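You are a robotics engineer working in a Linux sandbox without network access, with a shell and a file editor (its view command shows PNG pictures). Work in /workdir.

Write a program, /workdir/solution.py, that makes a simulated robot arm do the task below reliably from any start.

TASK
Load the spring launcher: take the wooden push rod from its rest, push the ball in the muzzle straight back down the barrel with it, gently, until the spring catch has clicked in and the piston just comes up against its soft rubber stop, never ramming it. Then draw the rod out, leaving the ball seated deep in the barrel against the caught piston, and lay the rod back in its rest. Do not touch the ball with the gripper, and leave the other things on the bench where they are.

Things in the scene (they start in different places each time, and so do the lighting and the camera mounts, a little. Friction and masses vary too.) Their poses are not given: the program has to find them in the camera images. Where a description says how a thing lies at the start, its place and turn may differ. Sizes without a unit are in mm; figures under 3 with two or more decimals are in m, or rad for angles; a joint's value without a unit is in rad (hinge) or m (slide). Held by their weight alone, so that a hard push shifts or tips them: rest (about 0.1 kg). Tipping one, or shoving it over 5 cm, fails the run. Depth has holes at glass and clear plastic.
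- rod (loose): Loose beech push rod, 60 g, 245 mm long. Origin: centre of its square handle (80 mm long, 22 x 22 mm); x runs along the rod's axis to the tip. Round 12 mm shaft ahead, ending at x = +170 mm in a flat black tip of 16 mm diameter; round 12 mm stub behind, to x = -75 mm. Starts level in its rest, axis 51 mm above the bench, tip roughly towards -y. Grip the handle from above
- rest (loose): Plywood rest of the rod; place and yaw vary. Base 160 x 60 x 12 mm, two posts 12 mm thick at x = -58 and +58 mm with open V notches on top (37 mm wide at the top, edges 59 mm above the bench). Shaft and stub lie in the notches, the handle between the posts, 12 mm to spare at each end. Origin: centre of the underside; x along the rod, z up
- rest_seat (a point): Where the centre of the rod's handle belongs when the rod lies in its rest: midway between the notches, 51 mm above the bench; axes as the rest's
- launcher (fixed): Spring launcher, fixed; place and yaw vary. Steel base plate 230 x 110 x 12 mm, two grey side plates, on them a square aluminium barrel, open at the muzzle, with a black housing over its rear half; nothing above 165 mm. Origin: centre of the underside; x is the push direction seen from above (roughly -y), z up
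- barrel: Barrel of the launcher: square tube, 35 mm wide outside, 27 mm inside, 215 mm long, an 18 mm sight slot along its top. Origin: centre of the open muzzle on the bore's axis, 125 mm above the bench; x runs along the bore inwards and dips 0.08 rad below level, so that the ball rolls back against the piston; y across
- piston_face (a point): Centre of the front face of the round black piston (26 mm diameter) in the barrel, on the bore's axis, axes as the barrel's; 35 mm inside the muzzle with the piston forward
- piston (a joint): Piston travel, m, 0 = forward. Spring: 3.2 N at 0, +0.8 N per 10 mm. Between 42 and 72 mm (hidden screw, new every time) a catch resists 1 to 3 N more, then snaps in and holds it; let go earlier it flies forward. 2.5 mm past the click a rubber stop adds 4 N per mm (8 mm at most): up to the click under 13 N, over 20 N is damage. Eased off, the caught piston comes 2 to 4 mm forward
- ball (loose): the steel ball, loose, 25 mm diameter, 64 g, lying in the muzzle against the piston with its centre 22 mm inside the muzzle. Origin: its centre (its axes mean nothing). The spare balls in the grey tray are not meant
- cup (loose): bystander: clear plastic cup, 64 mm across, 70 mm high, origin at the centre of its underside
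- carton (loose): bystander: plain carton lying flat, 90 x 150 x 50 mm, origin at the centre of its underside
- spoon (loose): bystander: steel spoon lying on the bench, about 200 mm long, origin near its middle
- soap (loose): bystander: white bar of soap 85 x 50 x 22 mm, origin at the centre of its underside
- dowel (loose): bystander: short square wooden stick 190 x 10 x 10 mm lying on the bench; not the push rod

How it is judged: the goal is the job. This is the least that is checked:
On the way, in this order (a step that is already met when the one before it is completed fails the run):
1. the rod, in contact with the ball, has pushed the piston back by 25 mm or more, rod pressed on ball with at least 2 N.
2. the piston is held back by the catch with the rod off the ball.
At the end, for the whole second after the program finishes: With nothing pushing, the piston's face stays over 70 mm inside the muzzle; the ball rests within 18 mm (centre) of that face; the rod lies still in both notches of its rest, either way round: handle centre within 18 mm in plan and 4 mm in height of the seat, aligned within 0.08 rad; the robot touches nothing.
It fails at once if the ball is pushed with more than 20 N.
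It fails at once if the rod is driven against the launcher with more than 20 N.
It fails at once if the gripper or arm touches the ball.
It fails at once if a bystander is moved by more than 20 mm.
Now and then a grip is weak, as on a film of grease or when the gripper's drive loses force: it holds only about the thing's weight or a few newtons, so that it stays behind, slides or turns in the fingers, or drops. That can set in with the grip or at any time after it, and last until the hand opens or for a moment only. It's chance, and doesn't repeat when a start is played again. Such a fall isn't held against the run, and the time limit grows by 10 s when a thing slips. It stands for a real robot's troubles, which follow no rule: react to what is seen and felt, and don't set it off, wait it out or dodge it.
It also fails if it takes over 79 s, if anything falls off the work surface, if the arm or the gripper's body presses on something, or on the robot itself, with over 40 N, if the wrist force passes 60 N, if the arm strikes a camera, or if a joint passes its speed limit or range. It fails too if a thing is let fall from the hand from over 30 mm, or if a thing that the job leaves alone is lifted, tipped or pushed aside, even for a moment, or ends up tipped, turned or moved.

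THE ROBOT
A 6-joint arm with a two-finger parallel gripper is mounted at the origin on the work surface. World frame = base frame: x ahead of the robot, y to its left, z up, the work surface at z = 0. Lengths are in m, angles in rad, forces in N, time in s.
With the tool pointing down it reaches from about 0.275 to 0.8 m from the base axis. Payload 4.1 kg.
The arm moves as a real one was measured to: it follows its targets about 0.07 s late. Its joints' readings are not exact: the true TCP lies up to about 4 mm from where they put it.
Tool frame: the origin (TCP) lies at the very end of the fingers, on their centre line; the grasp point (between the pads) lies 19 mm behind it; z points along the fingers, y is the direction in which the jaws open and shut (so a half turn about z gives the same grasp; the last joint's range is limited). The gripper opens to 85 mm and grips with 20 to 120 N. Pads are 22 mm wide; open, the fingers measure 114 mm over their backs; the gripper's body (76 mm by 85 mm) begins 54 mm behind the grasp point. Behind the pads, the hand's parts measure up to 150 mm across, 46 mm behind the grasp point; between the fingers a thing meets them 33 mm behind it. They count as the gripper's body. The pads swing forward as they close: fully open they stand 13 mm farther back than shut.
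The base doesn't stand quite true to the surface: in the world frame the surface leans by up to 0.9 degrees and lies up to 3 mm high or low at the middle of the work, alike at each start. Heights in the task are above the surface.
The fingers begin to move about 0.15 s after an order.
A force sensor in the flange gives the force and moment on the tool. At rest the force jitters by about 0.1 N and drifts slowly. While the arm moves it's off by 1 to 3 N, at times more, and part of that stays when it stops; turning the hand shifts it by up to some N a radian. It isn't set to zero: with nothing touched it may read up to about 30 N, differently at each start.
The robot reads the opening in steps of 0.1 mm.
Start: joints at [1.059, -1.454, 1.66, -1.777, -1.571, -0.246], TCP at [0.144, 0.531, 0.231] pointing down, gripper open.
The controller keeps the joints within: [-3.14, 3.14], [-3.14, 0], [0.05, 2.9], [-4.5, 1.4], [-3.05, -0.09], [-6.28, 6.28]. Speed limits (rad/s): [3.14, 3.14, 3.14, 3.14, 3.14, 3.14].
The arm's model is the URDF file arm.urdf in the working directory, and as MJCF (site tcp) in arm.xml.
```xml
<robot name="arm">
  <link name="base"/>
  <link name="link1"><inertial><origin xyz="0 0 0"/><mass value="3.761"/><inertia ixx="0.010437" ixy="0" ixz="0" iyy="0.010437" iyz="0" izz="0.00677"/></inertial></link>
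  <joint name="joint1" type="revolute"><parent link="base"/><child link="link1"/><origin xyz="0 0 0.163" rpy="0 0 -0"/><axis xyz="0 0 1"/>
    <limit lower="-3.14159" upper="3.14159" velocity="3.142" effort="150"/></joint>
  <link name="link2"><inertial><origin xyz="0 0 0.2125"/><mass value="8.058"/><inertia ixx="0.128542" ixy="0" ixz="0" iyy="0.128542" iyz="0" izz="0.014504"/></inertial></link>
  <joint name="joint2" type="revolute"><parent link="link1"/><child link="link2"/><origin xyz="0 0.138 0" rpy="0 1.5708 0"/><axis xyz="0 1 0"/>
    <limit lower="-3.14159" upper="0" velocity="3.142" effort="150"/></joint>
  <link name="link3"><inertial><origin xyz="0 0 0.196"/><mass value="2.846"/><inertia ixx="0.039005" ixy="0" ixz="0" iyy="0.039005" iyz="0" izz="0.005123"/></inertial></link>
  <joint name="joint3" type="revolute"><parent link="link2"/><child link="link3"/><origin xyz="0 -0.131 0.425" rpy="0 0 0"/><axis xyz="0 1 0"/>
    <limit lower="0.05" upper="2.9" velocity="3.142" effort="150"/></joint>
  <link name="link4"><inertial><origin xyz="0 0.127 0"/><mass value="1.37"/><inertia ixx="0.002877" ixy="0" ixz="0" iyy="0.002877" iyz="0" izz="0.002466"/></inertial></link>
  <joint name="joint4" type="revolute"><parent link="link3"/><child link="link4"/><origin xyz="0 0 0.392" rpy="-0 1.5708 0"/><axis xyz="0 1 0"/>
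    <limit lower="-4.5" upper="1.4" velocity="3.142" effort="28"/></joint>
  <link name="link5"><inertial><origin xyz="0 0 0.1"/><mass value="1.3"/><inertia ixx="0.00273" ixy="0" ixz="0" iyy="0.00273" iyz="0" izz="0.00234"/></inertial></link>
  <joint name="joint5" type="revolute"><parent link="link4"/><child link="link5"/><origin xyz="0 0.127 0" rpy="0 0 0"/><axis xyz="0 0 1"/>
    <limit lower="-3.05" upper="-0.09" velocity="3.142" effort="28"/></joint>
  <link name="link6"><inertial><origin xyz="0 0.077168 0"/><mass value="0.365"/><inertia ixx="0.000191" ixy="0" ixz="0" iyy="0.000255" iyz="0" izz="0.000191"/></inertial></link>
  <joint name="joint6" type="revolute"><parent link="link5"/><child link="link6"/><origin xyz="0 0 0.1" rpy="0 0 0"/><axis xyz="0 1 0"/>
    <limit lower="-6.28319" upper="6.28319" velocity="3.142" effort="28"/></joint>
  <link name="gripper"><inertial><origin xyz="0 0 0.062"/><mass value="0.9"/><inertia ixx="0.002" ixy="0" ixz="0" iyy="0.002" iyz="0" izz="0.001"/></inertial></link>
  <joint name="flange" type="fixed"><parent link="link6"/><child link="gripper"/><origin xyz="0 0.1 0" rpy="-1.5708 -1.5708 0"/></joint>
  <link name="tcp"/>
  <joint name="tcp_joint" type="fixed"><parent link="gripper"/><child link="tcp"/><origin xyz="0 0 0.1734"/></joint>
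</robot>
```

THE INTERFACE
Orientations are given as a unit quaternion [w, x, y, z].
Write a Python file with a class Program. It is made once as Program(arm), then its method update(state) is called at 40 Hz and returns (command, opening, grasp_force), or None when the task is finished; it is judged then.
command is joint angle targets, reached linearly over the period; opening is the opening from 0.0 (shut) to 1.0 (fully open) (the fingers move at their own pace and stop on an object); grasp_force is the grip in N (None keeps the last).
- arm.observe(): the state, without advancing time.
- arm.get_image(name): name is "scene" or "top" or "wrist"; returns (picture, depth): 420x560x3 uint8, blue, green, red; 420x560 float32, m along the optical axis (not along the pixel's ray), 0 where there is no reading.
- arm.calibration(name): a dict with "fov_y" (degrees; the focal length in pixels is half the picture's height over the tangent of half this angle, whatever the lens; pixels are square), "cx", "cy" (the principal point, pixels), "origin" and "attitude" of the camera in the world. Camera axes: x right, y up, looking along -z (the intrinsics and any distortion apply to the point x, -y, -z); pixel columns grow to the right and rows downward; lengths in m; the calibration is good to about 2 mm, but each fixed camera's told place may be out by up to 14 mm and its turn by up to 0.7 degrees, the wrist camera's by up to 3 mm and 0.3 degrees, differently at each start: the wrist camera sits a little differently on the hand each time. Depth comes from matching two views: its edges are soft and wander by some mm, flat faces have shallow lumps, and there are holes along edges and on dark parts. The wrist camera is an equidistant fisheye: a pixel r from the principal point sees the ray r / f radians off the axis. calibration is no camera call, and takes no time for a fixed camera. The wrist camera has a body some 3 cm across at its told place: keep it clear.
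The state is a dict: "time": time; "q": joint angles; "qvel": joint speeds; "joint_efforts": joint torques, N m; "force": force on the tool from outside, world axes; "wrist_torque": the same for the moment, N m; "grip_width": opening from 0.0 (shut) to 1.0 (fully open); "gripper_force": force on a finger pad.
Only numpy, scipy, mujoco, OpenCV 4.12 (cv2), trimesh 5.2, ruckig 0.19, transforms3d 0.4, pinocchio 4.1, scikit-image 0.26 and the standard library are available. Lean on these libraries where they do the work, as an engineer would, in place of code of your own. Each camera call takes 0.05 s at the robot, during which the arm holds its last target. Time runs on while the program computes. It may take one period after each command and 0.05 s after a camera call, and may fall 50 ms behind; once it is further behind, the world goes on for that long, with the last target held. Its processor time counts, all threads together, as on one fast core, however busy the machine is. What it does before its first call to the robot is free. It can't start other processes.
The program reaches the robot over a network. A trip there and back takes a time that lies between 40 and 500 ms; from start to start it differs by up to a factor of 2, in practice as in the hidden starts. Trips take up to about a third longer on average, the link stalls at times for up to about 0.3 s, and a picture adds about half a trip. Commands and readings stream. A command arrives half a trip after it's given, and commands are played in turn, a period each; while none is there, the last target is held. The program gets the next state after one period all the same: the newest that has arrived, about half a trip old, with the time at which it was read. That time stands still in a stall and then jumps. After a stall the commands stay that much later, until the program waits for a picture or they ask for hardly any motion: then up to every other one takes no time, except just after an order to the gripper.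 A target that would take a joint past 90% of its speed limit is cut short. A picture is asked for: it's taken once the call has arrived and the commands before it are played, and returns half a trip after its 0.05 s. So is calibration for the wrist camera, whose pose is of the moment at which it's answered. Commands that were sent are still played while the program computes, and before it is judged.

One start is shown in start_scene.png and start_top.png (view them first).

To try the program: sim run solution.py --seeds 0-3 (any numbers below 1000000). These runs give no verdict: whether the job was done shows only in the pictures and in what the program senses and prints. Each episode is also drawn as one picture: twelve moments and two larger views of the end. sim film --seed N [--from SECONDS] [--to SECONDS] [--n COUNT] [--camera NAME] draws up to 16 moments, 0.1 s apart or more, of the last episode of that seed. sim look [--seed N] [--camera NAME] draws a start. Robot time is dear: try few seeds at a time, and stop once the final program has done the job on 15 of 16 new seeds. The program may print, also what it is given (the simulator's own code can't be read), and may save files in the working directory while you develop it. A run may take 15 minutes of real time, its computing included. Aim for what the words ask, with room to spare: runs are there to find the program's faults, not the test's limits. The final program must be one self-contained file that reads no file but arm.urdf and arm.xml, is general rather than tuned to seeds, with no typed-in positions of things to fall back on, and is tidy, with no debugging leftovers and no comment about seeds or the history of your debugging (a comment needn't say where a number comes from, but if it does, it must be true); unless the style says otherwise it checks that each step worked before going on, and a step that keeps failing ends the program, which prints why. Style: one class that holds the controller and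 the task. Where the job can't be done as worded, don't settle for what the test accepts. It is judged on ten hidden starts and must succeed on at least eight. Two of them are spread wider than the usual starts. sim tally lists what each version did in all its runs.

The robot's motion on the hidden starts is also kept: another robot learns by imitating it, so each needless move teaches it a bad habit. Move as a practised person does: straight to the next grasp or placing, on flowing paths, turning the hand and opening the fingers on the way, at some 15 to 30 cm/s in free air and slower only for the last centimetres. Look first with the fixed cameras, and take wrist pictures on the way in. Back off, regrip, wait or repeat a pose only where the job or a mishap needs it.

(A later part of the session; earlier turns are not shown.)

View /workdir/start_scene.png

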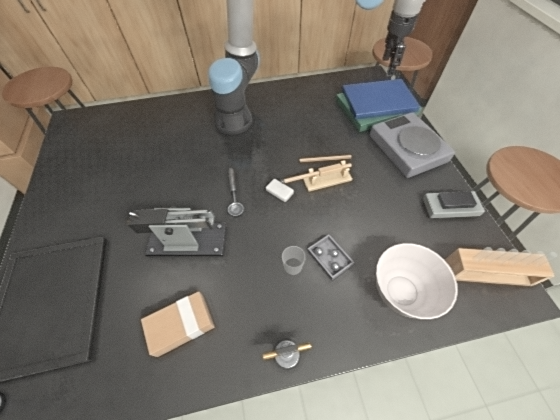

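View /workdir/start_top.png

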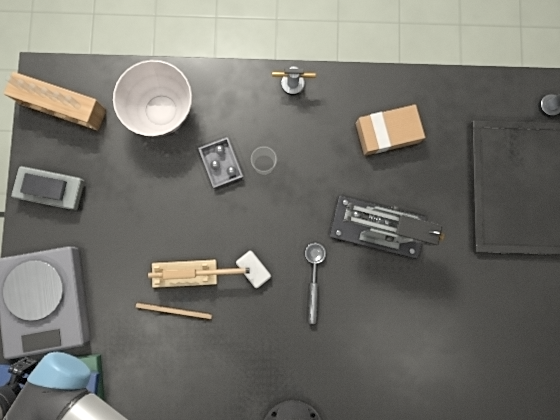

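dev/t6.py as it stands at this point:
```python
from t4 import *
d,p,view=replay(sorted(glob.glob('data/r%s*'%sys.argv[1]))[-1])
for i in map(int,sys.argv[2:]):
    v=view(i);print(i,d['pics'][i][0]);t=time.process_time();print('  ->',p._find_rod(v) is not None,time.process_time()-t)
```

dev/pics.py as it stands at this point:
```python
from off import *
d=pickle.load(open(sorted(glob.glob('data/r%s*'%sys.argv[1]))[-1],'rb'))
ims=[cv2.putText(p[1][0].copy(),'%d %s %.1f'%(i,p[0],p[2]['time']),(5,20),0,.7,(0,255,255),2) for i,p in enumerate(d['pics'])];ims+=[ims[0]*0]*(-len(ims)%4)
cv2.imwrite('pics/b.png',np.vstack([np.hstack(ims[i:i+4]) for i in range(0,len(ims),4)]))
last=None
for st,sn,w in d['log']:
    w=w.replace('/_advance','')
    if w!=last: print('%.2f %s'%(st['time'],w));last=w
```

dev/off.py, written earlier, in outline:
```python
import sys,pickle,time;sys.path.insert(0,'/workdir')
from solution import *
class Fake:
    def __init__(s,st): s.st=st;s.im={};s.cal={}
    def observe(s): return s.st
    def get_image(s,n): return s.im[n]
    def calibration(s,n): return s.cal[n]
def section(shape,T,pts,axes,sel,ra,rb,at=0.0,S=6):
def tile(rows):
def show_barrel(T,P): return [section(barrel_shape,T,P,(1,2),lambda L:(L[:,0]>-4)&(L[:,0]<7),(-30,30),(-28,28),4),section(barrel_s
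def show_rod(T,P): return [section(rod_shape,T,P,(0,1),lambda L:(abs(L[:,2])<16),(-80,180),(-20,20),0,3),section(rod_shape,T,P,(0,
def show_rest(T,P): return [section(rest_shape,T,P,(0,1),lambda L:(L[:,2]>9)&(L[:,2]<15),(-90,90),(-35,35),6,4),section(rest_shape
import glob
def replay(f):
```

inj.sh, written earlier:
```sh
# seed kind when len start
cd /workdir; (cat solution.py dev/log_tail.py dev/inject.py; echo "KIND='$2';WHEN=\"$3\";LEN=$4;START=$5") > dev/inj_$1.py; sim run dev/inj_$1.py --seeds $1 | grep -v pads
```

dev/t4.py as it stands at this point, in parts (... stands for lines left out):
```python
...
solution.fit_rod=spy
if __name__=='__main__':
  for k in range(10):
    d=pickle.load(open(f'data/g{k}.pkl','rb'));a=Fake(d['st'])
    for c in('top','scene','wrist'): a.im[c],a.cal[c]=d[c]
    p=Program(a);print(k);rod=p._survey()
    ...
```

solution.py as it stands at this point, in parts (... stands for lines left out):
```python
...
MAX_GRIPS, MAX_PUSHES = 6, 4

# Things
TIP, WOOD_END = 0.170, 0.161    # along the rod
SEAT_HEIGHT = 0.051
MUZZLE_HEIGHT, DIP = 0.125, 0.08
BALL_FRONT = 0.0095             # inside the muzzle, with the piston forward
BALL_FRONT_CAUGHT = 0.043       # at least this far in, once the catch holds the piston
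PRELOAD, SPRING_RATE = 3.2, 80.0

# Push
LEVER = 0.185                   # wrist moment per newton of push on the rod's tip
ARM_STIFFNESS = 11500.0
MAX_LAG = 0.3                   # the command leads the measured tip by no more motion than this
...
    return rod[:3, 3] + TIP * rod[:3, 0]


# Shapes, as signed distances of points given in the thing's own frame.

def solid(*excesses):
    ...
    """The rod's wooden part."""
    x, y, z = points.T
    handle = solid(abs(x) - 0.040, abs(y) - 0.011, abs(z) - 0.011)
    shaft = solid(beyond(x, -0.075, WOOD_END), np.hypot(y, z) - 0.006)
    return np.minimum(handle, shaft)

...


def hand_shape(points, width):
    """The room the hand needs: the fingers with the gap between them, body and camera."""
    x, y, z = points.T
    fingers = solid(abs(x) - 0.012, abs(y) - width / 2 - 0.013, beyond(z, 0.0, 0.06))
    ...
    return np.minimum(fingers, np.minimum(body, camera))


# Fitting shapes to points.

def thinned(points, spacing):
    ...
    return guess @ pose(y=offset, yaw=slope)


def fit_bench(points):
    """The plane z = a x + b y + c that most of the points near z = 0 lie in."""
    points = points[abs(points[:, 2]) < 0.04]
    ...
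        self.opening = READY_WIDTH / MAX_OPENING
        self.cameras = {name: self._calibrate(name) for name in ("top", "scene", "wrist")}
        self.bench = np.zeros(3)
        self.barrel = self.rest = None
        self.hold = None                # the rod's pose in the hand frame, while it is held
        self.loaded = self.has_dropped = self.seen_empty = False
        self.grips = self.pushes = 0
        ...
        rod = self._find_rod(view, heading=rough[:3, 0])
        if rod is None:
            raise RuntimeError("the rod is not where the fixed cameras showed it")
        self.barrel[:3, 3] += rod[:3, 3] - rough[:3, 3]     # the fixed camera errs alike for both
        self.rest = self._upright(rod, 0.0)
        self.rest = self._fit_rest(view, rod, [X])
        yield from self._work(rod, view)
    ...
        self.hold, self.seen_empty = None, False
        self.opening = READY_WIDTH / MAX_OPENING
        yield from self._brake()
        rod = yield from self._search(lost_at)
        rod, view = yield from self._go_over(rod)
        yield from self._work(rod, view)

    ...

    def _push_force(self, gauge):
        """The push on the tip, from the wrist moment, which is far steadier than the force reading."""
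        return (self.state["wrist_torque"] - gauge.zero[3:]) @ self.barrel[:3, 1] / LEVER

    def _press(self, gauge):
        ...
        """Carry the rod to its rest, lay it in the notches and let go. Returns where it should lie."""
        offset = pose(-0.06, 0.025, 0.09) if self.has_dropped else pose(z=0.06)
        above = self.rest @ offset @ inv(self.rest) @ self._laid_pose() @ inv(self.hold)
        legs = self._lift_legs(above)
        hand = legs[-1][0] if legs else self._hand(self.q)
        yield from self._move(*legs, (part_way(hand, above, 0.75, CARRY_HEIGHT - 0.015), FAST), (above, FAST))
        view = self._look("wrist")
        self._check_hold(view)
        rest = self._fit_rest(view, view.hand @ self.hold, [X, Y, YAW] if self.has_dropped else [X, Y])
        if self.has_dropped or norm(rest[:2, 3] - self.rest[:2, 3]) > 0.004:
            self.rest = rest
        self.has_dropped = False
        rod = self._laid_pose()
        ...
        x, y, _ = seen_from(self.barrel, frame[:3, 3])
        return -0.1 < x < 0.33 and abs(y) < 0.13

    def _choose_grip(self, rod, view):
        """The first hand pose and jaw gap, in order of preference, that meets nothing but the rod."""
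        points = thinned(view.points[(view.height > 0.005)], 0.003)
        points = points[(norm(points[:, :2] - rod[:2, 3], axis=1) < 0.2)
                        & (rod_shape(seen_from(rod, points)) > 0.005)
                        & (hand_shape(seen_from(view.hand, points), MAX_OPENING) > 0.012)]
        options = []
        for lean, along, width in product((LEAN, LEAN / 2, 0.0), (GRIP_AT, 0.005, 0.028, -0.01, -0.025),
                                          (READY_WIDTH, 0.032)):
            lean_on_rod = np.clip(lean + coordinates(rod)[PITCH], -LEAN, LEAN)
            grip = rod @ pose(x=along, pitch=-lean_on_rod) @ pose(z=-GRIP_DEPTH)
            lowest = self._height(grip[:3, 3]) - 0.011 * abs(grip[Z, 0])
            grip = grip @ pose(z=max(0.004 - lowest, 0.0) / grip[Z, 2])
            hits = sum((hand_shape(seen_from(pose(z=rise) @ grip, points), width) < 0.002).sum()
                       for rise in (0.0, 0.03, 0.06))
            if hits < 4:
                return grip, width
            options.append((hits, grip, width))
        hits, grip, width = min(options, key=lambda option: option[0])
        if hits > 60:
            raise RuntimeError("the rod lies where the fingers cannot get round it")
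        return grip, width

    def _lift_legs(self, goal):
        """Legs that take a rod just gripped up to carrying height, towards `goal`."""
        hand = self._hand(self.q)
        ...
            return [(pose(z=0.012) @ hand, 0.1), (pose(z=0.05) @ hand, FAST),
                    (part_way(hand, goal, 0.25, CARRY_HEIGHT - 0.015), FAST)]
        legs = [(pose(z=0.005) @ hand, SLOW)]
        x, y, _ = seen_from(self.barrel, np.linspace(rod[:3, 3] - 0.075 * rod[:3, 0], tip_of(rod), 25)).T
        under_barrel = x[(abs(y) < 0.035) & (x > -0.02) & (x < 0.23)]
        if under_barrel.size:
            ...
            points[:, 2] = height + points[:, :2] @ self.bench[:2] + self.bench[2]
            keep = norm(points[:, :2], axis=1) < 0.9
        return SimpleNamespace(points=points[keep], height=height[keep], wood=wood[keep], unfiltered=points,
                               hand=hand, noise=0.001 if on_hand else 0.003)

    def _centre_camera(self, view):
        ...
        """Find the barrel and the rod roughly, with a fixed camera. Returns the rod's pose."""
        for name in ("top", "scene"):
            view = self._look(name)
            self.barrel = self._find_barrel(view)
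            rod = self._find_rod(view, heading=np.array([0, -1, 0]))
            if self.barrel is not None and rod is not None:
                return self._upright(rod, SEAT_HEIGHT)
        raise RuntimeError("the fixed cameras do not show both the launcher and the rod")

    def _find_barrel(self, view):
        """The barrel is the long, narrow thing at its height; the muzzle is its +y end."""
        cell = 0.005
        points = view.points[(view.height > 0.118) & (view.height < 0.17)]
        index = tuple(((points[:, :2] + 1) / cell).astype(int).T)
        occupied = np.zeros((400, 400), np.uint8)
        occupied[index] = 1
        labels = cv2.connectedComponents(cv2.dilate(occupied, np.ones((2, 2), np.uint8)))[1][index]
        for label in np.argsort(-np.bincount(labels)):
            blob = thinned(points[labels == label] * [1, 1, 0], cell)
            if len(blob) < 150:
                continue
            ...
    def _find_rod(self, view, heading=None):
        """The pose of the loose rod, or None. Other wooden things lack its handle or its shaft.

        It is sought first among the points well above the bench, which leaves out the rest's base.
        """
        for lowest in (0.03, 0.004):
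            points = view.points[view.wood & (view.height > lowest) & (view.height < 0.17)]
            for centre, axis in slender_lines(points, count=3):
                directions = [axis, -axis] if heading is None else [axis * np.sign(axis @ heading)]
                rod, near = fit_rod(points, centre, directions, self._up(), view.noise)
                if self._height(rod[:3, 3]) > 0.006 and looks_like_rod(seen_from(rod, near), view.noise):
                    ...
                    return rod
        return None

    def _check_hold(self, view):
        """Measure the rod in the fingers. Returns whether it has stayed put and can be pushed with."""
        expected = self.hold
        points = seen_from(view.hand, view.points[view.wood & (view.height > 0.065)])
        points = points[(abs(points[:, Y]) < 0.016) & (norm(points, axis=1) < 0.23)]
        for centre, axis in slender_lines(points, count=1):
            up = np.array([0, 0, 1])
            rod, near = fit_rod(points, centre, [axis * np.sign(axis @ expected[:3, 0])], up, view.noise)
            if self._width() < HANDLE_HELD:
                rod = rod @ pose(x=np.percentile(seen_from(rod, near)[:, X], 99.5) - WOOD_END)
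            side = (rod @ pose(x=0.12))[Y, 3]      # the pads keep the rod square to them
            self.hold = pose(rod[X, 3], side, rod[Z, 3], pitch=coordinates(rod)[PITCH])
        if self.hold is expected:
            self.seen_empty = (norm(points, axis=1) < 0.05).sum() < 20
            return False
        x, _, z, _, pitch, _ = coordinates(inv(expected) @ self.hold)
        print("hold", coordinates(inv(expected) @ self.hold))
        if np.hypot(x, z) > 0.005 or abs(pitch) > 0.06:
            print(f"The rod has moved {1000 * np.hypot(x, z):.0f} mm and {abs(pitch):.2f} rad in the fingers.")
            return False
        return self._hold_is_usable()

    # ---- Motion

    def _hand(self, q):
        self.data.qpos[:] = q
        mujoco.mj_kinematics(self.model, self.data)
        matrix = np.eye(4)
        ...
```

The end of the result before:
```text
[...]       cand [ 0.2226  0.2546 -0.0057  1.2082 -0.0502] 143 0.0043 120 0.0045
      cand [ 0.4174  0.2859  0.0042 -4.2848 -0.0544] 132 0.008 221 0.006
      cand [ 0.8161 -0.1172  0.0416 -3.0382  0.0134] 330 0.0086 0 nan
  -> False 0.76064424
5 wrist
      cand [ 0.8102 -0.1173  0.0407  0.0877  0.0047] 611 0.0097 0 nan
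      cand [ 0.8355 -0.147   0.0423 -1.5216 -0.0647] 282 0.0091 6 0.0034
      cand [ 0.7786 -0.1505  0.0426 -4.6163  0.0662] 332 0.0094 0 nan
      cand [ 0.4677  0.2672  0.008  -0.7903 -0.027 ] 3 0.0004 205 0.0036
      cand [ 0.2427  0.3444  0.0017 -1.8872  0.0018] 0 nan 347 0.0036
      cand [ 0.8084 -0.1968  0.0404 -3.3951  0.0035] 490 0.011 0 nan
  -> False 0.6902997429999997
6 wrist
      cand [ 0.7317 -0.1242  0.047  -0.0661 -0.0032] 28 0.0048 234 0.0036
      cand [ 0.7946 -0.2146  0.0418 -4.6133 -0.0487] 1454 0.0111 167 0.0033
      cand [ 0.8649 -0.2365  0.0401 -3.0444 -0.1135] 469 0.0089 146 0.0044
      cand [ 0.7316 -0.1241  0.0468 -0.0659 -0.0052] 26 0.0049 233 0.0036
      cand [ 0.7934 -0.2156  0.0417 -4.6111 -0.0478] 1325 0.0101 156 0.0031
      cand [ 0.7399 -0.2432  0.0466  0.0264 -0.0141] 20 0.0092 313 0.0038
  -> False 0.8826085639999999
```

```bash
cd /workdir; python3 - <<'E'
exec(open('/workdir/dev/ed.py').read())
rep('''def fit_bench(''','''def plan_view(points):
    """A map of the 5 mm cells that points within 1 m of the base occupy, and each point's cell."""
    cells = tuple(np.clip((points[:, :2] + 1) / 0.005, 0, 399).astype(int).T)
    occupied = np.zeros((400, 400), np.uint8)
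    occupied[cells] = 1
    return occupied, cells


def disc(cells):
    return cv2.getStructuringElement(cv2.MORPH_ELLIPSE, (cells, cells))


def fit_bench(''')
between("        cell = 0.005\n","        for label in",'''        points = view.points[(view.height > 0.118) & (view.height < 0.17)]
        occupied, cells = plan_view(points)
        labels = cv2.connectedComponents(cv2.dilate(occupied, disc(2)))[1][cells]
''')
rep("[1, 1, 0], cell)","[1, 1, 0], 0.005)")
between("        for lowest in (0.03","                directions =",'''        wood = view.wood & (view.height > 0.004) & (view.height < 0.17)
        points, raised = view.points[wood], view.height[wood] > 0.03
        broad = cv2.dilate(cv2.erode(plan_view(points[raised])[0], disc(9)), disc(17))
        narrow = broad[plan_view(points)[1]] == 0
        for points in (points[narrow & raised], points[narrow]):
            for centre, axis in slender_lines(points, count=4):
''')
rep('''        It is sought first among the points well above the bench, which leaves out the rest's base.
''','''        Broad things are left out, and at first so are low ones, such as the rest's base.
''')
save()
E
python3 dev/t4.py 2>&1 | grep -c 'True';python3 dev/t6.py 021 2 3 4 5 6 2>/dev/null; sh dev/inj.sh 9 drop "w.endswith('_load/_move') and s.count()>30" 10 0; sh dev/inj.sh 10 weak "'_enter' in w" 2000 21.98
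```

```text
18
2 wrist
      cand [ 0.8101 -0.1196  0.0409  0.0792 -0.0047] 796 0.0095 0 nan
      cand [ 0.868  -0.0081  0.0603 -1.8631  0.1073] 48 0.0062 168 0.0038
      cand [ 0.8098 -0.1182  0.0409  0.1666 -0.0012] 712 0.0086 0 nan
      cand [ 0.8106 -0.1207  0.041   0.039  -0.0058] 774 0.0095 0 nan
      cand [ 0.8756 -0.0719  0.0634  1.5572 -0.0404] 0 nan 111 0.0017
      cand [ 0.8675 -0.0078  0.0603 -1.8629  0.1058] 49 0.0065 173 0.0039
  -> False 0.6831902409999999
3 scene
      cand [ 0.8029 -0.115   0.0415 -3.0901 -0.0082] 388 0.0082 0 nan
      cand [ 0.8737 -0.0807  0.0638 -4.7039 -0.0253] 0 nan 67 0.0026
      cand [ 0.8033 -0.1149  0.0415 -3.0933 -0.0079] 387 0.0082 0 nan
      cand [ 0.4697  0.2286  0.0088 -0.5686  0.007 ] 37 0.0056 82 0.0049
      cand [ 0.4744  0.2481  0.0086 -4.1628  0.009 ] 21 0.0057 23 0.0059
      cand [ 0.226   0.3406  0.003  -1.8639  0.0345] 10 0.0059 25 0.0036
  -> False 0.47983755399999994
4 top
      cand [ 0.8165 -0.1169  0.0415 -3.0745  0.0266] 325 0.0084 0 nan
      cand [ 0.8911  0.0355  0.0577 -1.5704 -0.0648] 30 0.0035 0 nan
      cand [ 0.7004 -0.3874  0.0336 -4.1904 -1.151 ] 11 0.0065 15 0.0043
      cand [ 0.2226  0.2546 -0.0057  1.2082 -0.0502] 143 0.0043 120 0.0045
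      cand [ 0.4129  0.2958  0.0109 -4.2936  0.0074] 41 0.0049 189 0.006
      cand [ 0.8175 -0.1171  0.0418 -3.0664  0.0216] 330 0.0086 0 nan
      cand [ 0.3265  0.3356  0.007  -0.6107 -0.0127] 0 nan 167 0.0055
  -> False 0.6827622120000001
5 wrist
      cand [ 0.804  -0.1171  0.0407 -3.0243 -0.0071] 576 0.0089 0 nan
      cand [ 0.7746 -0.1509  0.0416  1.5394  0.0292] 247 0.0077 0 nan
      cand [ 0.8047 -0.1174  0.0407 -3.132  -0.004 ] 558 0.009 0 nan
      cand [ 0.8664 -0.0907  0.062   1.5019 -0.0426] 0 nan 81 0.0016
      cand [ 0.5249  0.2104  0.0101 -3.9323  0.0262] 40 0.0026 211 0.0036
      cand [ 0.2427  0.3444  0.0017 -1.8872  0.0018] 0 nan 347 0.0036
      cand [ 0.8102 -0.1175  0.0408  0.0853  0.0064] 631 0.01 0 nan
      cand [ 0.7712 -0.1509  0.0182 -1.5362  0.0382] 55 0.0024 42 0.0009
  -> False 0.8330572119999999
6 wrist
      cand [ 0.7321 -0.1252  0.0469 -0.0556 -0.005 ] 35 0.0056 232 0.0036
      cand [ 0.8308 -0.1222  0.0866 -0.2733  1.1564] 4 0.0079 0 nan
      cand [ 0.7981 -0.1271  0.041  -3.1657  0.0094] 871 0.0083 0 nan
      cand [ 0.8392 -0.0844  0.0863 -1.5478  0.5386] 71 0.0044 0 nan
  -> False 0.41554500999999977
seed 9: ran (29.14 s, 0.35 s of it while the program computed)
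  peaks (forces smoothed over 0.04 s; joint_speed as a share of its limit): {'wrist_N': 10.97, 'joint_speed': 0.67}
  printed:
    /workdir/data/r023_759.pkl
    rod [ 0.4053  0.3511  0.0458 -1.241   0.0362  0.    ]
    rod [ 0.3902  0.3497  0.0499 -1.2415 -0.0055  0.0076]
    rest [-0.0049 -0.      0.     -0.      0.     -0.    ] 1052
    INJECT 4.7167 _start/_work/_load/_move
    The rod has slipped out of the fingers.
    rod [ 0.4751  0.2275  0.0103 -0.7256 -0.0045  0.0058]
    rod [ 0.477   0.2266  0.01   -0.7339 -0.0107  0.0079]
    hold [-0.0003 -0.0003 -0.0005  0.     -0.0012  0.    ]
    barrel [ 0.0074 -0.      0.0024  0.0283 -0.0011  0.0072] 0.12522941362714765 183 173
    stop [ 0.0728 11.9135  9.7678  1.895   1.0862  0.0528  0.9969] True
    front 0.07906263312825743
    hold [-0.0002  0.0001  0.0001  0.      0.0009  0.    ]
    hold [ 0.0004 -0.0002  0.      0.     -0.0004  0.    ]
    rest [ 0.0006  0.0003  0.0002 -0.0033  0.0007 -0.0002] 2291
    rod [ 0.3875  0.3531  0.05   -1.2308 -0.0042  0.0065]
    Done: the launcher is loaded and the rod lies in its rest.
seed 9 drawn, picture: /workdir/pics/film_24_9.png
1 run
seed 10: ran (38.38 s, 0.92 s of it while the program computed)
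  peaks (forces smoothed over 0.04 s; joint_speed as a share of its limit): {'wrist_N': 10.45, 'joint_speed': 0.67}
  printed:
    /workdir/data/r024_519.pkl
    rod [ 0.4271  0.3991  0.0471 -1.3338  0.028   0.    ]
    rod [ 0.4289  0.3988  0.0474 -1.3379 -0.0035  0.0097]
    rest [-0.0062 -0.      0.      0.      0.     -0.    ] 1400
    hold [-0.0005 -0.0004  0.     -0.      0.0029  0.    ]
    barrel [-0.0005 -0.0007  0.0021  0.0453  0.0059  0.0075] 0.12538942438078504 220 192
    INJECT 7.3833 _start/_work/_load/_push/_enter_muzzle/_advance
       gf 14.28 21.79   gf 0.0 22.03   gf 0.0 22.03   gf 0.0 22.03   gf 0.0 22.03   gf 0.0 22.03hold [ 0.0005 -0.0135 -0.0423  0.      0.1478  0.    ]
    The rod has moved 42 mm and 0.15 rad in the fingers.
    Backing out of the barrel: the rod is slipping in the fingers.
       gf 0.0 22.03   gf 0.0 22.03   gf 0.0 22.03   gf 0.0 22.03   gf 0.0 22.03front 0.009692000843163429
       gf 0.0 22.03   gf 0.0 22.03   gf 0.0 22.03   gf 0.0 22.03   gf 0.0 22.03   gf 0.0 22.03   gf 0.0 22.03rest [-0.     -0.0011 -0.0001 -0.      0.0007 -0.0003] 1587
       gf 0.0 22.03   gf 0.0 22.03   gf 0.0 22.03   gf 0.0 22.03rod [ 0.5654  0.1757  0.0068 -1.3176  0.0099  0.0094]
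    rod [ 0.561   0.1628  0.0074 -1.2993 -0.0034  0.0111]
    hold [-0.0006 -0.0002  0.      0.      0.001  -0.    ]
    barrel [-0.0001 -0.      0.0001 -0.0046 -0.0002 -0.0036] 0.1253935258760072 208 204
    stop [ 0.0696 11.5479  8.9199  1.7593  1.0038  0.0493  1.0188] True
    front 0.07733324094414123
    hold [0.     0.0001 0.     0.     0.0003 0.    ]
    hold [-0.0002 -0.0001 -0.      0.     -0.0006  0.    ]
    rest [-0.0009  0.0005  0.     -0.0065  0.001   0.0002] 2557
    rod [ 0.4267  0.4052  0.0476 -1.3348 -0.0018  0.0087]
    Done: the launcher is loaded and the rod lies in its rest.
seed 10 drawn, picture: /workdir/pics/film_25_10.png
1 run
```

```bash
cd /workdir; python3 dev/pics.py 024
```

View /workdir/pics/b.png

```text
0.03 _start/_move
2.40 _start/_work/_pick_up/_move
3.58 _start/_work/_pick_up
3.95 _start/_work/_load/_move
7.38 _start/_work/_load/_push/_enter_muzzle
8.07 _start/_work/_load/_push/_press
8.87 _start/_work/_load/_push/_press/_brake
9.07 _start/_work/_load/_push/_back_out/_move
10.31 _start/_work/_lay_down/_move
13.37 _start/_work/_lay_down/_wait
13.57 _start/_work/_go_over/_travel/_move
14.14 _start/_work/_go_over/_search/_travel/_move
15.54 _start/_work/_go_over/_travel/_move
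18.08 _start/_work/_pick_up/_move
19.32 _start/_work/_pick_up
19.69 _start/_work/_load/_move
22.78 _start/_work/_load/_push/_enter_muzzle
23.48 _start/_work/_load/_push/_press
30.26 _start/_work/_load/_push/_ease_off
32.16 _start/_work/_lay_down/_move
35.94 _start/_work/_lay_down/_wait
36.15 _start/_work/_go_over/_travel/_move
36.80 _start
```

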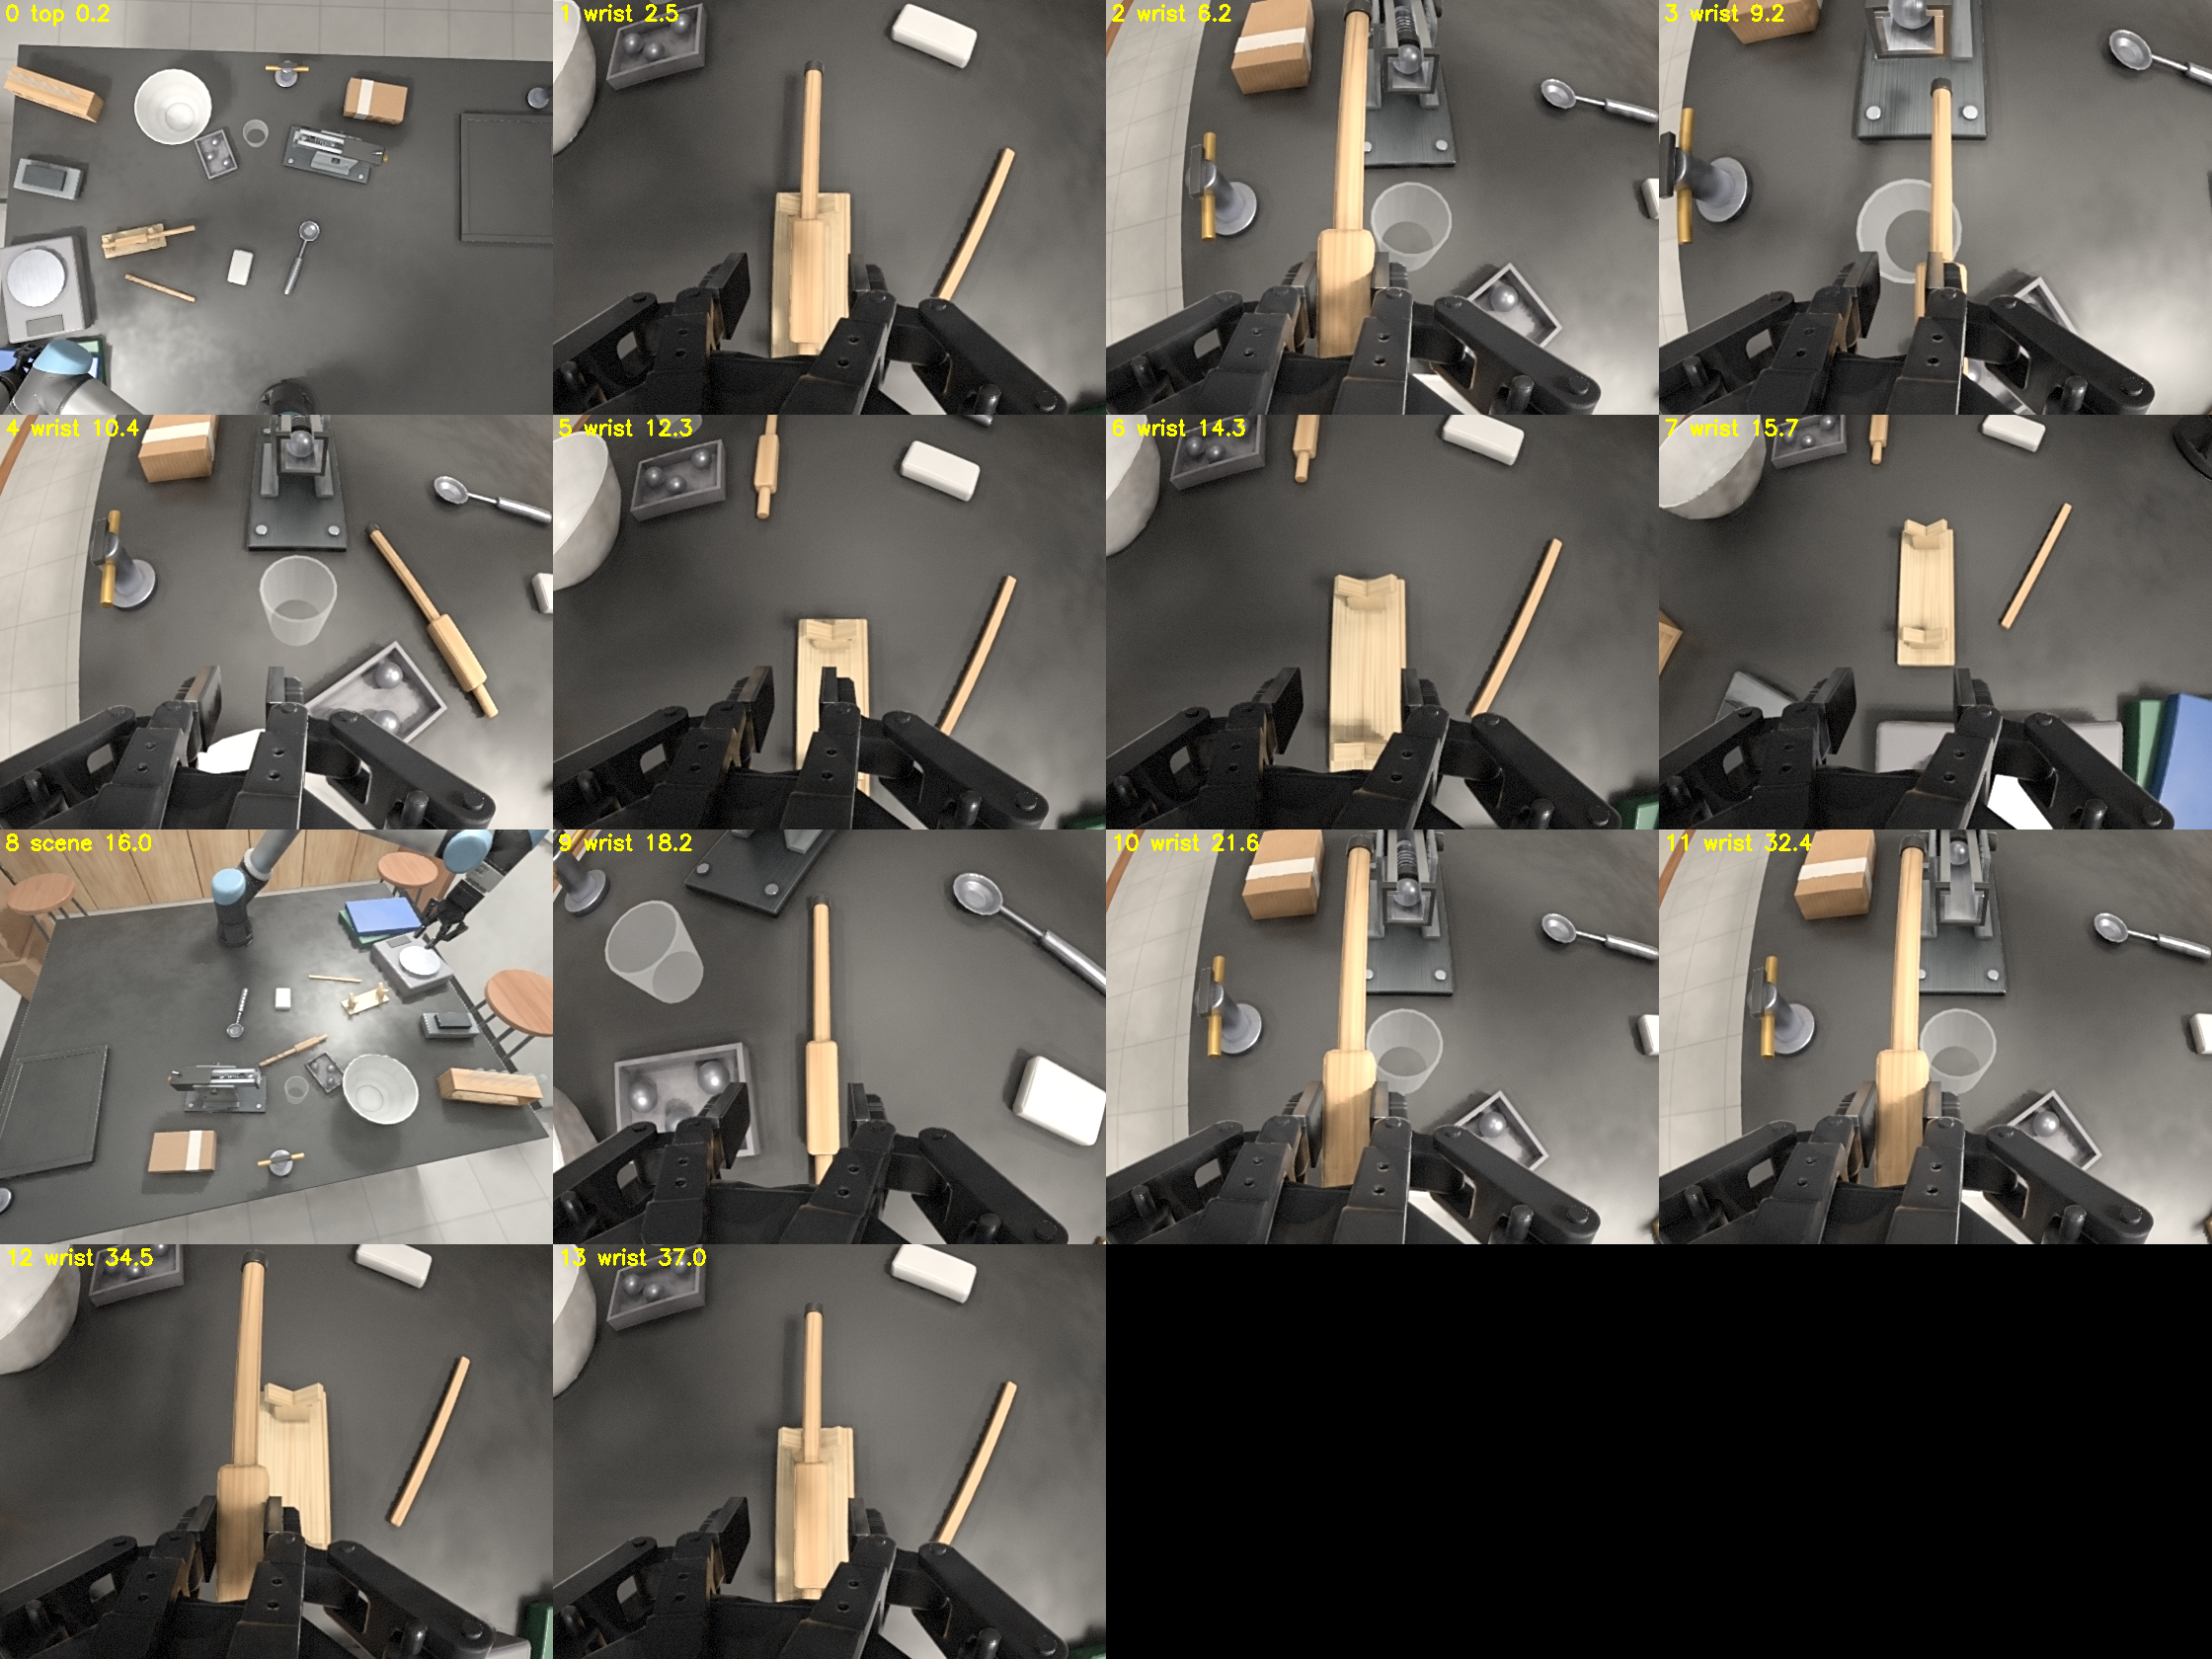

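```bash
cd /workdir; python3 - <<'E'
exec(open('/workdir/dev/ed.py').read())
between("    def _check_hold(self, view):","    # ---- Motion",'''    def _check_hold(self, view):
        """Measure the rod in the fingers. Returns whether it has stayed put and can be pushed with."""
        expected, up = self.hold, np.array([0, 0, 1])
        points = seen_from(view.hand, view.points[view.wood & (view.height > 0.065)])
        points = points[(abs(points[:, Y]) < 0.016) & (norm(points, axis=1) < 0.23)]
        x, y, z = points.T
        if ((abs(x) < 0.02) & (abs(y) < 0.006) & (abs(z - 0.025) < 0.025)).sum() < 20:
            self.seen_empty = True
            return False
        line = next(slender_lines(points, count=1), None)
        if line is None:
            return False
        centre, axis = line
        rod, near = fit_rod(points, centre, [axis * np.sign(axis @ expected[:3, 0])], up, view.noise)
        if self._width() < HANDLE_HELD:
            rod = rod @ pose(x=np.percentile(seen_from(rod, near)[:, X], 99.5) - WOOD_END)
        side = (rod @ pose(x=0.12))[Y, 3]       # the pads keep the rod square to them
        self.hold = pose(rod[X, 3], side, rod[Z, 3], pitch=coordinates(rod)[PITCH])
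        x, _, z, _, pitch, _ = coordinates(inv(expected) @ self.hold)
        print("hold", coordinates(inv(expected) @ self.hold))
        if np.hypot(x, z) > 0.005 or abs(pitch) > 0.06:
            print(f"The rod has moved {1000 * np.hypot(x, z):.0f} mm and {abs(pitch):.2f} rad in the fingers.")
            return False
        return self._hold_is_usable()

''')
between('    """The room the hand needs','# Fitting shapes','''    """The room the hand needs: the fingers with the gap between them, knuckles, body and camera."""
    x, y, z = points.T
    fingers = solid(abs(x) - 0.012, abs(y) - width / 2 - 0.013, beyond(z, 0.0, 0.06))
    knuckles = solid(abs(x) - 0.020, abs(y) - width / 2 - 0.038, beyond(z, 0.045, 0.12))
    body = solid(abs(x) - 0.040, abs(y) - 0.045, beyond(z, 0.07, 0.3))
    camera = solid(beyond(x, 0.0, 0.09), abs(y) - 0.04, beyond(z, 0.12, 0.17))
    return np.minimum.reduce([fingers, knuckles, body, camera])


''')
between("    def _choose_grip(","    def _lift_legs(",'''    def _choose_grip(self, rod, view):
        """The first hand pose and jaw gap, in order of preference, that meets nothing but the rod."""
        points = thinned(view.points[view.height > 0.005], 0.003)
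        points = points[(rod_shape(seen_from(rod, points)) > 0.005)
                        & (hand_shape(seen_from(view.hand, points), MAX_OPENING) > 0.015)]
        points = np.vstack([points[norm(points[:, :2] - rod[:2, 3], axis=1) < 0.2], self.clear_things])
        options = []
        for lean, along, width in product((LEAN, LEAN / 2, 0.0), (GRIP_AT, 0.005, 0.028, -0.01, -0.025),
                                          (READY_WIDTH, 0.032)):
            lean_on_rod = np.clip(lean + coordinates(rod)[PITCH], -LEAN, LEAN)
            grip = rod @ pose(x=along, pitch=-lean_on_rod) @ pose(z=-GRIP_DEPTH)
            lowest = self._height(grip[:3, 3]) - 0.011 * abs(grip[Z, 0])
            grip = grip @ pose(z=max(0.004 - lowest, 0.0) / grip[Z, 2])
            on_the_way = np.vstack([seen_from(pose(z=rise) @ grip, points) for rise in (0.0, 0.03, 0.06)])
            room = np.sort(np.r_[hand_shape(on_the_way, width), np.ones(5)])[4]     # allow for stray points
            if room > 0.002:
                return grip, width
            options.append((room, grip, width))
        room, grip, width = max(options, key=lambda option: option[0])
        if room < -0.012:
            raise RuntimeError("the rod lies where the hand cannot get round it")
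        return grip, width

''')
rep("self.barrel = self.rest = None\n","self.barrel = self.rest = self.clear_things = None\n")
rep('''        self.barrel[:3, 3] += rod[:3, 3] - rough[:3, 3]     # the fixed camera errs alike for both
''','''        correction = rod[:3, 3] - rough[:3, 3]      # the fixed camera errs alike for all things
        self.barrel[:3, 3] += correction
        self.clear_things += correction
''')
rep('''            self.barrel = self._find_barrel(view)
''','''            self.barrel = self._find_barrel(view)
            self.clear_things = self._find_clear_things(view)
''')
rep('''    def _find_barrel(self''','''    def _find_clear_things(self, view):
        """Points round whatever leaves a cup-sized hole in the depth picture."""
        _, _, boxes, centres = cv2.connectedComponentsWithStats(view.holes.astype(np.uint8))
        outline = np.array([[CUP_RADIUS * np.cos(angle), CUP_RADIUS * np.sin(angle), level * CUP_HEIGHT]
                            for angle in np.linspace(0, 2 * np.pi, 50) for level in np.linspace(-0.5, 0.5, 8)])
        things = [np.empty((0, 3))]
        for left, top, width, height, area in boxes:
            if area > 100 and 18 < min(width, height) and max(width, height) < 45:
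                ray = view.eye[:3, :3] @ view.rays[top + height // 2, left + width // 2]
                things.append(outline + view.eye[:3, 3] + ray * (CUP_HEIGHT / 2 - view.eye[Z, 3]) / ray[Z])
        return np.vstack(things)

    def _find_barrel(self'''.replace("_, _, boxes, centres = cv2.connectedComponentsWithStats(view.holes.astype(np.uint8))","boxes = cv2.connectedComponentsWithStats(view.holes.astype(np.uint8))[2]"))
rep("hand=hand, noise=0.001","holes=~valid, rays=camera.rays, eye=eye, hand=hand, noise=0.001")
rep("PRELOAD, SPRING_RATE = 3.2, 80.0\n","PRELOAD, SPRING_RATE = 3.2, 80.0\nCUP_RADIUS, CUP_HEIGHT = 0.032, 0.070\n")
rep("cv2.dilate(cv2.erode(plan_view(points[raised])[0], disc(9)), disc(17))","cv2.morphologyEx(plan_view(points[raised])[0], cv2.MORPH_CLOSE, disc(7))\n        broad = cv2.dilate(cv2.erode(broad, disc(11)), disc(17))")
rep("LEVER = 0.185                   # wrist moment per newton of push on the rod's tip","FLANGE = 0.1734                 # behind the TCP\nEXTRA_LEVER = 0.048             # the wrist moment's lever, over the flange's height above the rod's axis")
rep('''        return (self.state["wrist_torque"] - gauge.zero[3:]) @ self.barrel[:3, 1] / LEVER''','''        lever = seen_from(self.hold, np.array([0, 0, FLANGE]))[Z] + EXTRA_LEVER
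        return (self.state["wrist_torque"] - gauge.zero[3:]) @ self.barrel[:3, 1] / lever''')
rep('''        rod = yield from self._search(lost_at)
''','''        if norm((lost_at - self.rest)[:2, 3]) < 0.04 and self._height(lost_at[:3, 3]) < 0.12:
            rod = self.rest @ pose(z=SEAT_HEIGHT)
        else:
            rod = yield from self._search(lost_at)
''')
rep('''        legs = self._lift_legs(above)
        hand = legs[-1][0] if legs else self._hand(self.q)
''','''        legs = self._lift_legs(above)
        hand = legs[-1][0] if legs else self._hand(self.q)
        rod = hand @ self.hold
        lowest = min(tip_of(rod)[Z], stub_of(rod)[Z])
        if lowest < 0.12:       # a rod that has turned in the fingers must not sweep the bench
            hand = pose(z=0.12 - lowest) @ hand
            legs.append((hand, FAST))
''')
rep("part_way(hand, above, 0.75, CARRY_HEIGHT - 0.015)","part_way(hand, above, 0.75, hand[Z, 3] - 0.015)")
rep("rod[:3, 3] - 0.075 * rod[:3, 0], tip_of","stub_of(rod), tip_of")
rep("# Shapes, as signed","def stub_of(rod):\n    return rod[:3, 3] + STUB * rod[:3, 0]\n\n\n# Shapes, as signed")
rep("TIP, WOOD_END = 0.170, 0.161    # along the rod","STUB, WOOD_END, TIP = -0.075, 0.161, 0.170      # along the rod")
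rep("beyond(x, -0.075, WOOD_END)","beyond(x, STUB, WOOD_END)")
save()
E
python3 - <<'E' | grep -v '^rod'
import sys;sys.path.insert(0,'/workdir/dev')
from off import *
for k in range(10):
    d=pickle.load(open(f'data/g{k}.pkl','rb'));a=Fake(d['st'])
    for c in('top','scene','wrist'): a.im[c],a.cal[c]=d[c]
    p=Program(a);p._survey();print(p.clear_things.reshape(-1,400,3).mean(1).tolist().__repr__()[:200])
E
sh dev/inj.sh 11 weak "w.endswith('_load/_move')" 2000 21.97 | sed 's/   gf [0-9.]* [0-9.]*//g' > /tmp/a &
sh dev/inj.sh 12 weak "'_enter' in w" 2000 21.87 > /tmp/b ; wait; cat /tmp/a /tmp/b
```

```text
[[0.7814740187226757, 0.3627670545172766, 0.03499999999999983], [0.6805902315393604, 0.02022141309343557, 0.03499999999999983]]
[[0.6739204645814831, 0.04068335867768231, 0.03499999999999983], [0.602644928432522, -0.3603023749583754, 0.03499999999999983]]
[[0.6976989962615076, 0.05069520280652017, 0.03500000000000013], [0.156754766718413, 0.6448792869101635, 0.03499999999999983], [0.08013221552373667, 0.6578572834346775, 0.03499999999999983]]
[[0.6864945272221341, 0.08918935663676594, 0.03499999999999983], [0.49807147156649706, -0.3454347574096511, 0.03499999999999983], [0.03943197845225195, 0.391765593682982, 0.03499999999999983]]
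[[0.6621946124545629, 0.03450097831082706, 0.03499999999999983], [0.06986442448946427, 0.42576642277409765, 0.03499999999999983]]
[[0.7064792807756547, 0.08083632445162715, 0.03499999999999983], [0.5626196915483644, -0.2949782707749656, 0.03499999999999983], [0.4714300288246047, 0.7450939592017337, 0.03499999999999983], [0.38615
[[0.6952125798431389, 0.10327605122753951, 0.03499999999999983], [0.4978460139039943, -0.30129316010251833, 0.03499999999999983]]
[[0.7560696891817886, -0.05707252531322473, 0.03499999999999983], [0.6604857647436071, 0.0006548516002037294, 0.03499999999999983], [0.11568744714770723, 0.47850818466058465, 0.03499999999999983]]
[[0.7054250591970169, -0.3550973832606942, 0.03499999999999983], [0.6830508679090929, 0.036077398865027754, 0.03499999999999983], [0.13929705059193645, 0.7104148735978509, 0.03499999999999983]]
[[0.7212788823389034, 0.0690453000065786, 0.03499999999999983], [0.11682823426231498, 0.6977850379223518, 0.03499999999999983]]
seed 11: ran (28.1 s, 0.63 s of it while the program computed)
  peaks (forces smoothed over 0.04 s; joint_speed as a share of its limit): {'wrist_N': 8.74, 'joint_speed': 0.44}
  printed:
    /workdir/data/r025_1158.pkl
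    rod [ 0.5315  0.3833  0.0459 -1.9107  0.0465  0.    ]
    rod [ 0.5543  0.3962  0.0485 -1.905   0.007   0.0015]
    rest [-0.0052  0.      0.      0.      0.     -0.    ] 1402
    INJECT 4.375 _start/_work/_load/_move
    The rod has slipped out of the fingers.
    rod [ 0.5453  0.3827  0.045  -1.9435  0.0234  0.0021]
    rod [ 0.5532  0.3961  0.0485 -1.9066  0.0091  0.002 ]
    hold [-0.0002 -0.0008  0.0006  0.     -0.0036  0.    ]
    barrel [ 0.0094 -0.0148 -0.0021 -0.0114  0.001   0.005 ] 0.12580495641957554 220 188
    stop [0.0443 8.9707 6.3522 1.8602 1.0959 0.0212 0.3673] True
    front 0.05225701724961622
    hold [ 0.0007 -0.0001 -0.0001  0.     -0.0002  0.    ]
    hold [-0.0006  0.0001 -0.0001  0.     -0.0004  0.    ]
    rest [ 0.0007 -0.0015  0.0004 -0.0147  0.0006  0.0002] 2709
    rod [ 0.5532  0.4008  0.0487 -1.9114  0.0075  0.0009]
    Done: the launcher is loaded and the rod lies in its rest.
seed 11 drawn, picture: /workdir/pics/film_26_11.png
1 run
seed 12: ran (33.03 s, 0.5 s of it while the program computed)
  peaks (forces smoothed over 0.04 s; joint_speed as a share of its limit): {'wrist_N': 11.62, 'joint_speed': 0.43}
  printed:
    /workdir/data/r025_661.pkl
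    rod [ 0.3803  0.2934  0.0471 -1.6348  0.0197  0.    ]
    rod [ 0.3816  0.2813  0.0513 -1.6377  0.0012  0.0097]
    rest [-0.005  0.     0.    -0.     0.     0.   ] 1718
    hold [-0.0001 -0.0001 -0.0001  0.      0.0024  0.    ]
    barrel [-0.0047 -0.0019  0.      0.0005  0.0061  0.0088] 0.12488368062385388 224 237
    INJECT 7.1 _start/_work/_load/_push/_enter_muzzle/_advance
       gf 58.83 20.85   gf 2.62 21.91   gf 2.62 21.91   gf 2.62 21.91   gf 2.62 21.91   gf 1.14 21.91hold [-0.0086 -0.0002 -0.0032  0.     -0.0215  0.    ]
    The rod has moved 9 mm and 0.02 rad in the fingers.
    Backing out of the barrel: the rod is slipping in the fingers.
       gf 1.03 21.91   gf 0.89 21.91   gf 0.89 21.91   gf 0.89 21.91front 0.010458642028999645
    hold [-0.0005  0.0002 -0.0001  0.      0.0005  0.    ]
       gf 0.9 21.91   gf 0.9 21.91   gf 0.9 21.91   gf 0.9 21.91   gf 0.89 21.91hold [ 0.0002  0.      0.0001  0.     -0.0008  0.    ]
    rest [-0.0019 -0.0001 -0.0002  0.      0.0009  0.0005] 287
       gf 0.89 21.91   gf 0.9 21.91   gf 0.89 21.91   gf 0.89 21.91rod [ 0.3816  0.2865  0.0514 -1.6338 -0.0005  0.0087]
    hold [-0.0004 -0.0003 -0.0002  0.      0.0038 -0.    ]
    barrel [ 0.     -0.0006 -0.      0.0039  0.0001  0.    ] 0.12481267071340696 168 217
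    stop [ 0.0758 11.5783 10.8804  1.5908  1.1336  0.0559  0.7221] True
    front 0.08255409035761192
    hold [ 0.0005 -0.0002 -0.0001  0.     -0.0012  0.    ]
    hold [-0.0002 -0.      0.      0.     -0.0001  0.    ]
    rest [-0.0013 -0.0003 -0.0002  0.      0.0008  0.0003] 286
    rod [ 0.3807  0.2862  0.0516 -1.631   0.0023  0.0088]
    Done: the launcher is loaded and the rod lies in its rest.
seed 12 drawn, picture: /workdir/pics/film_27_12.png
1 run
```

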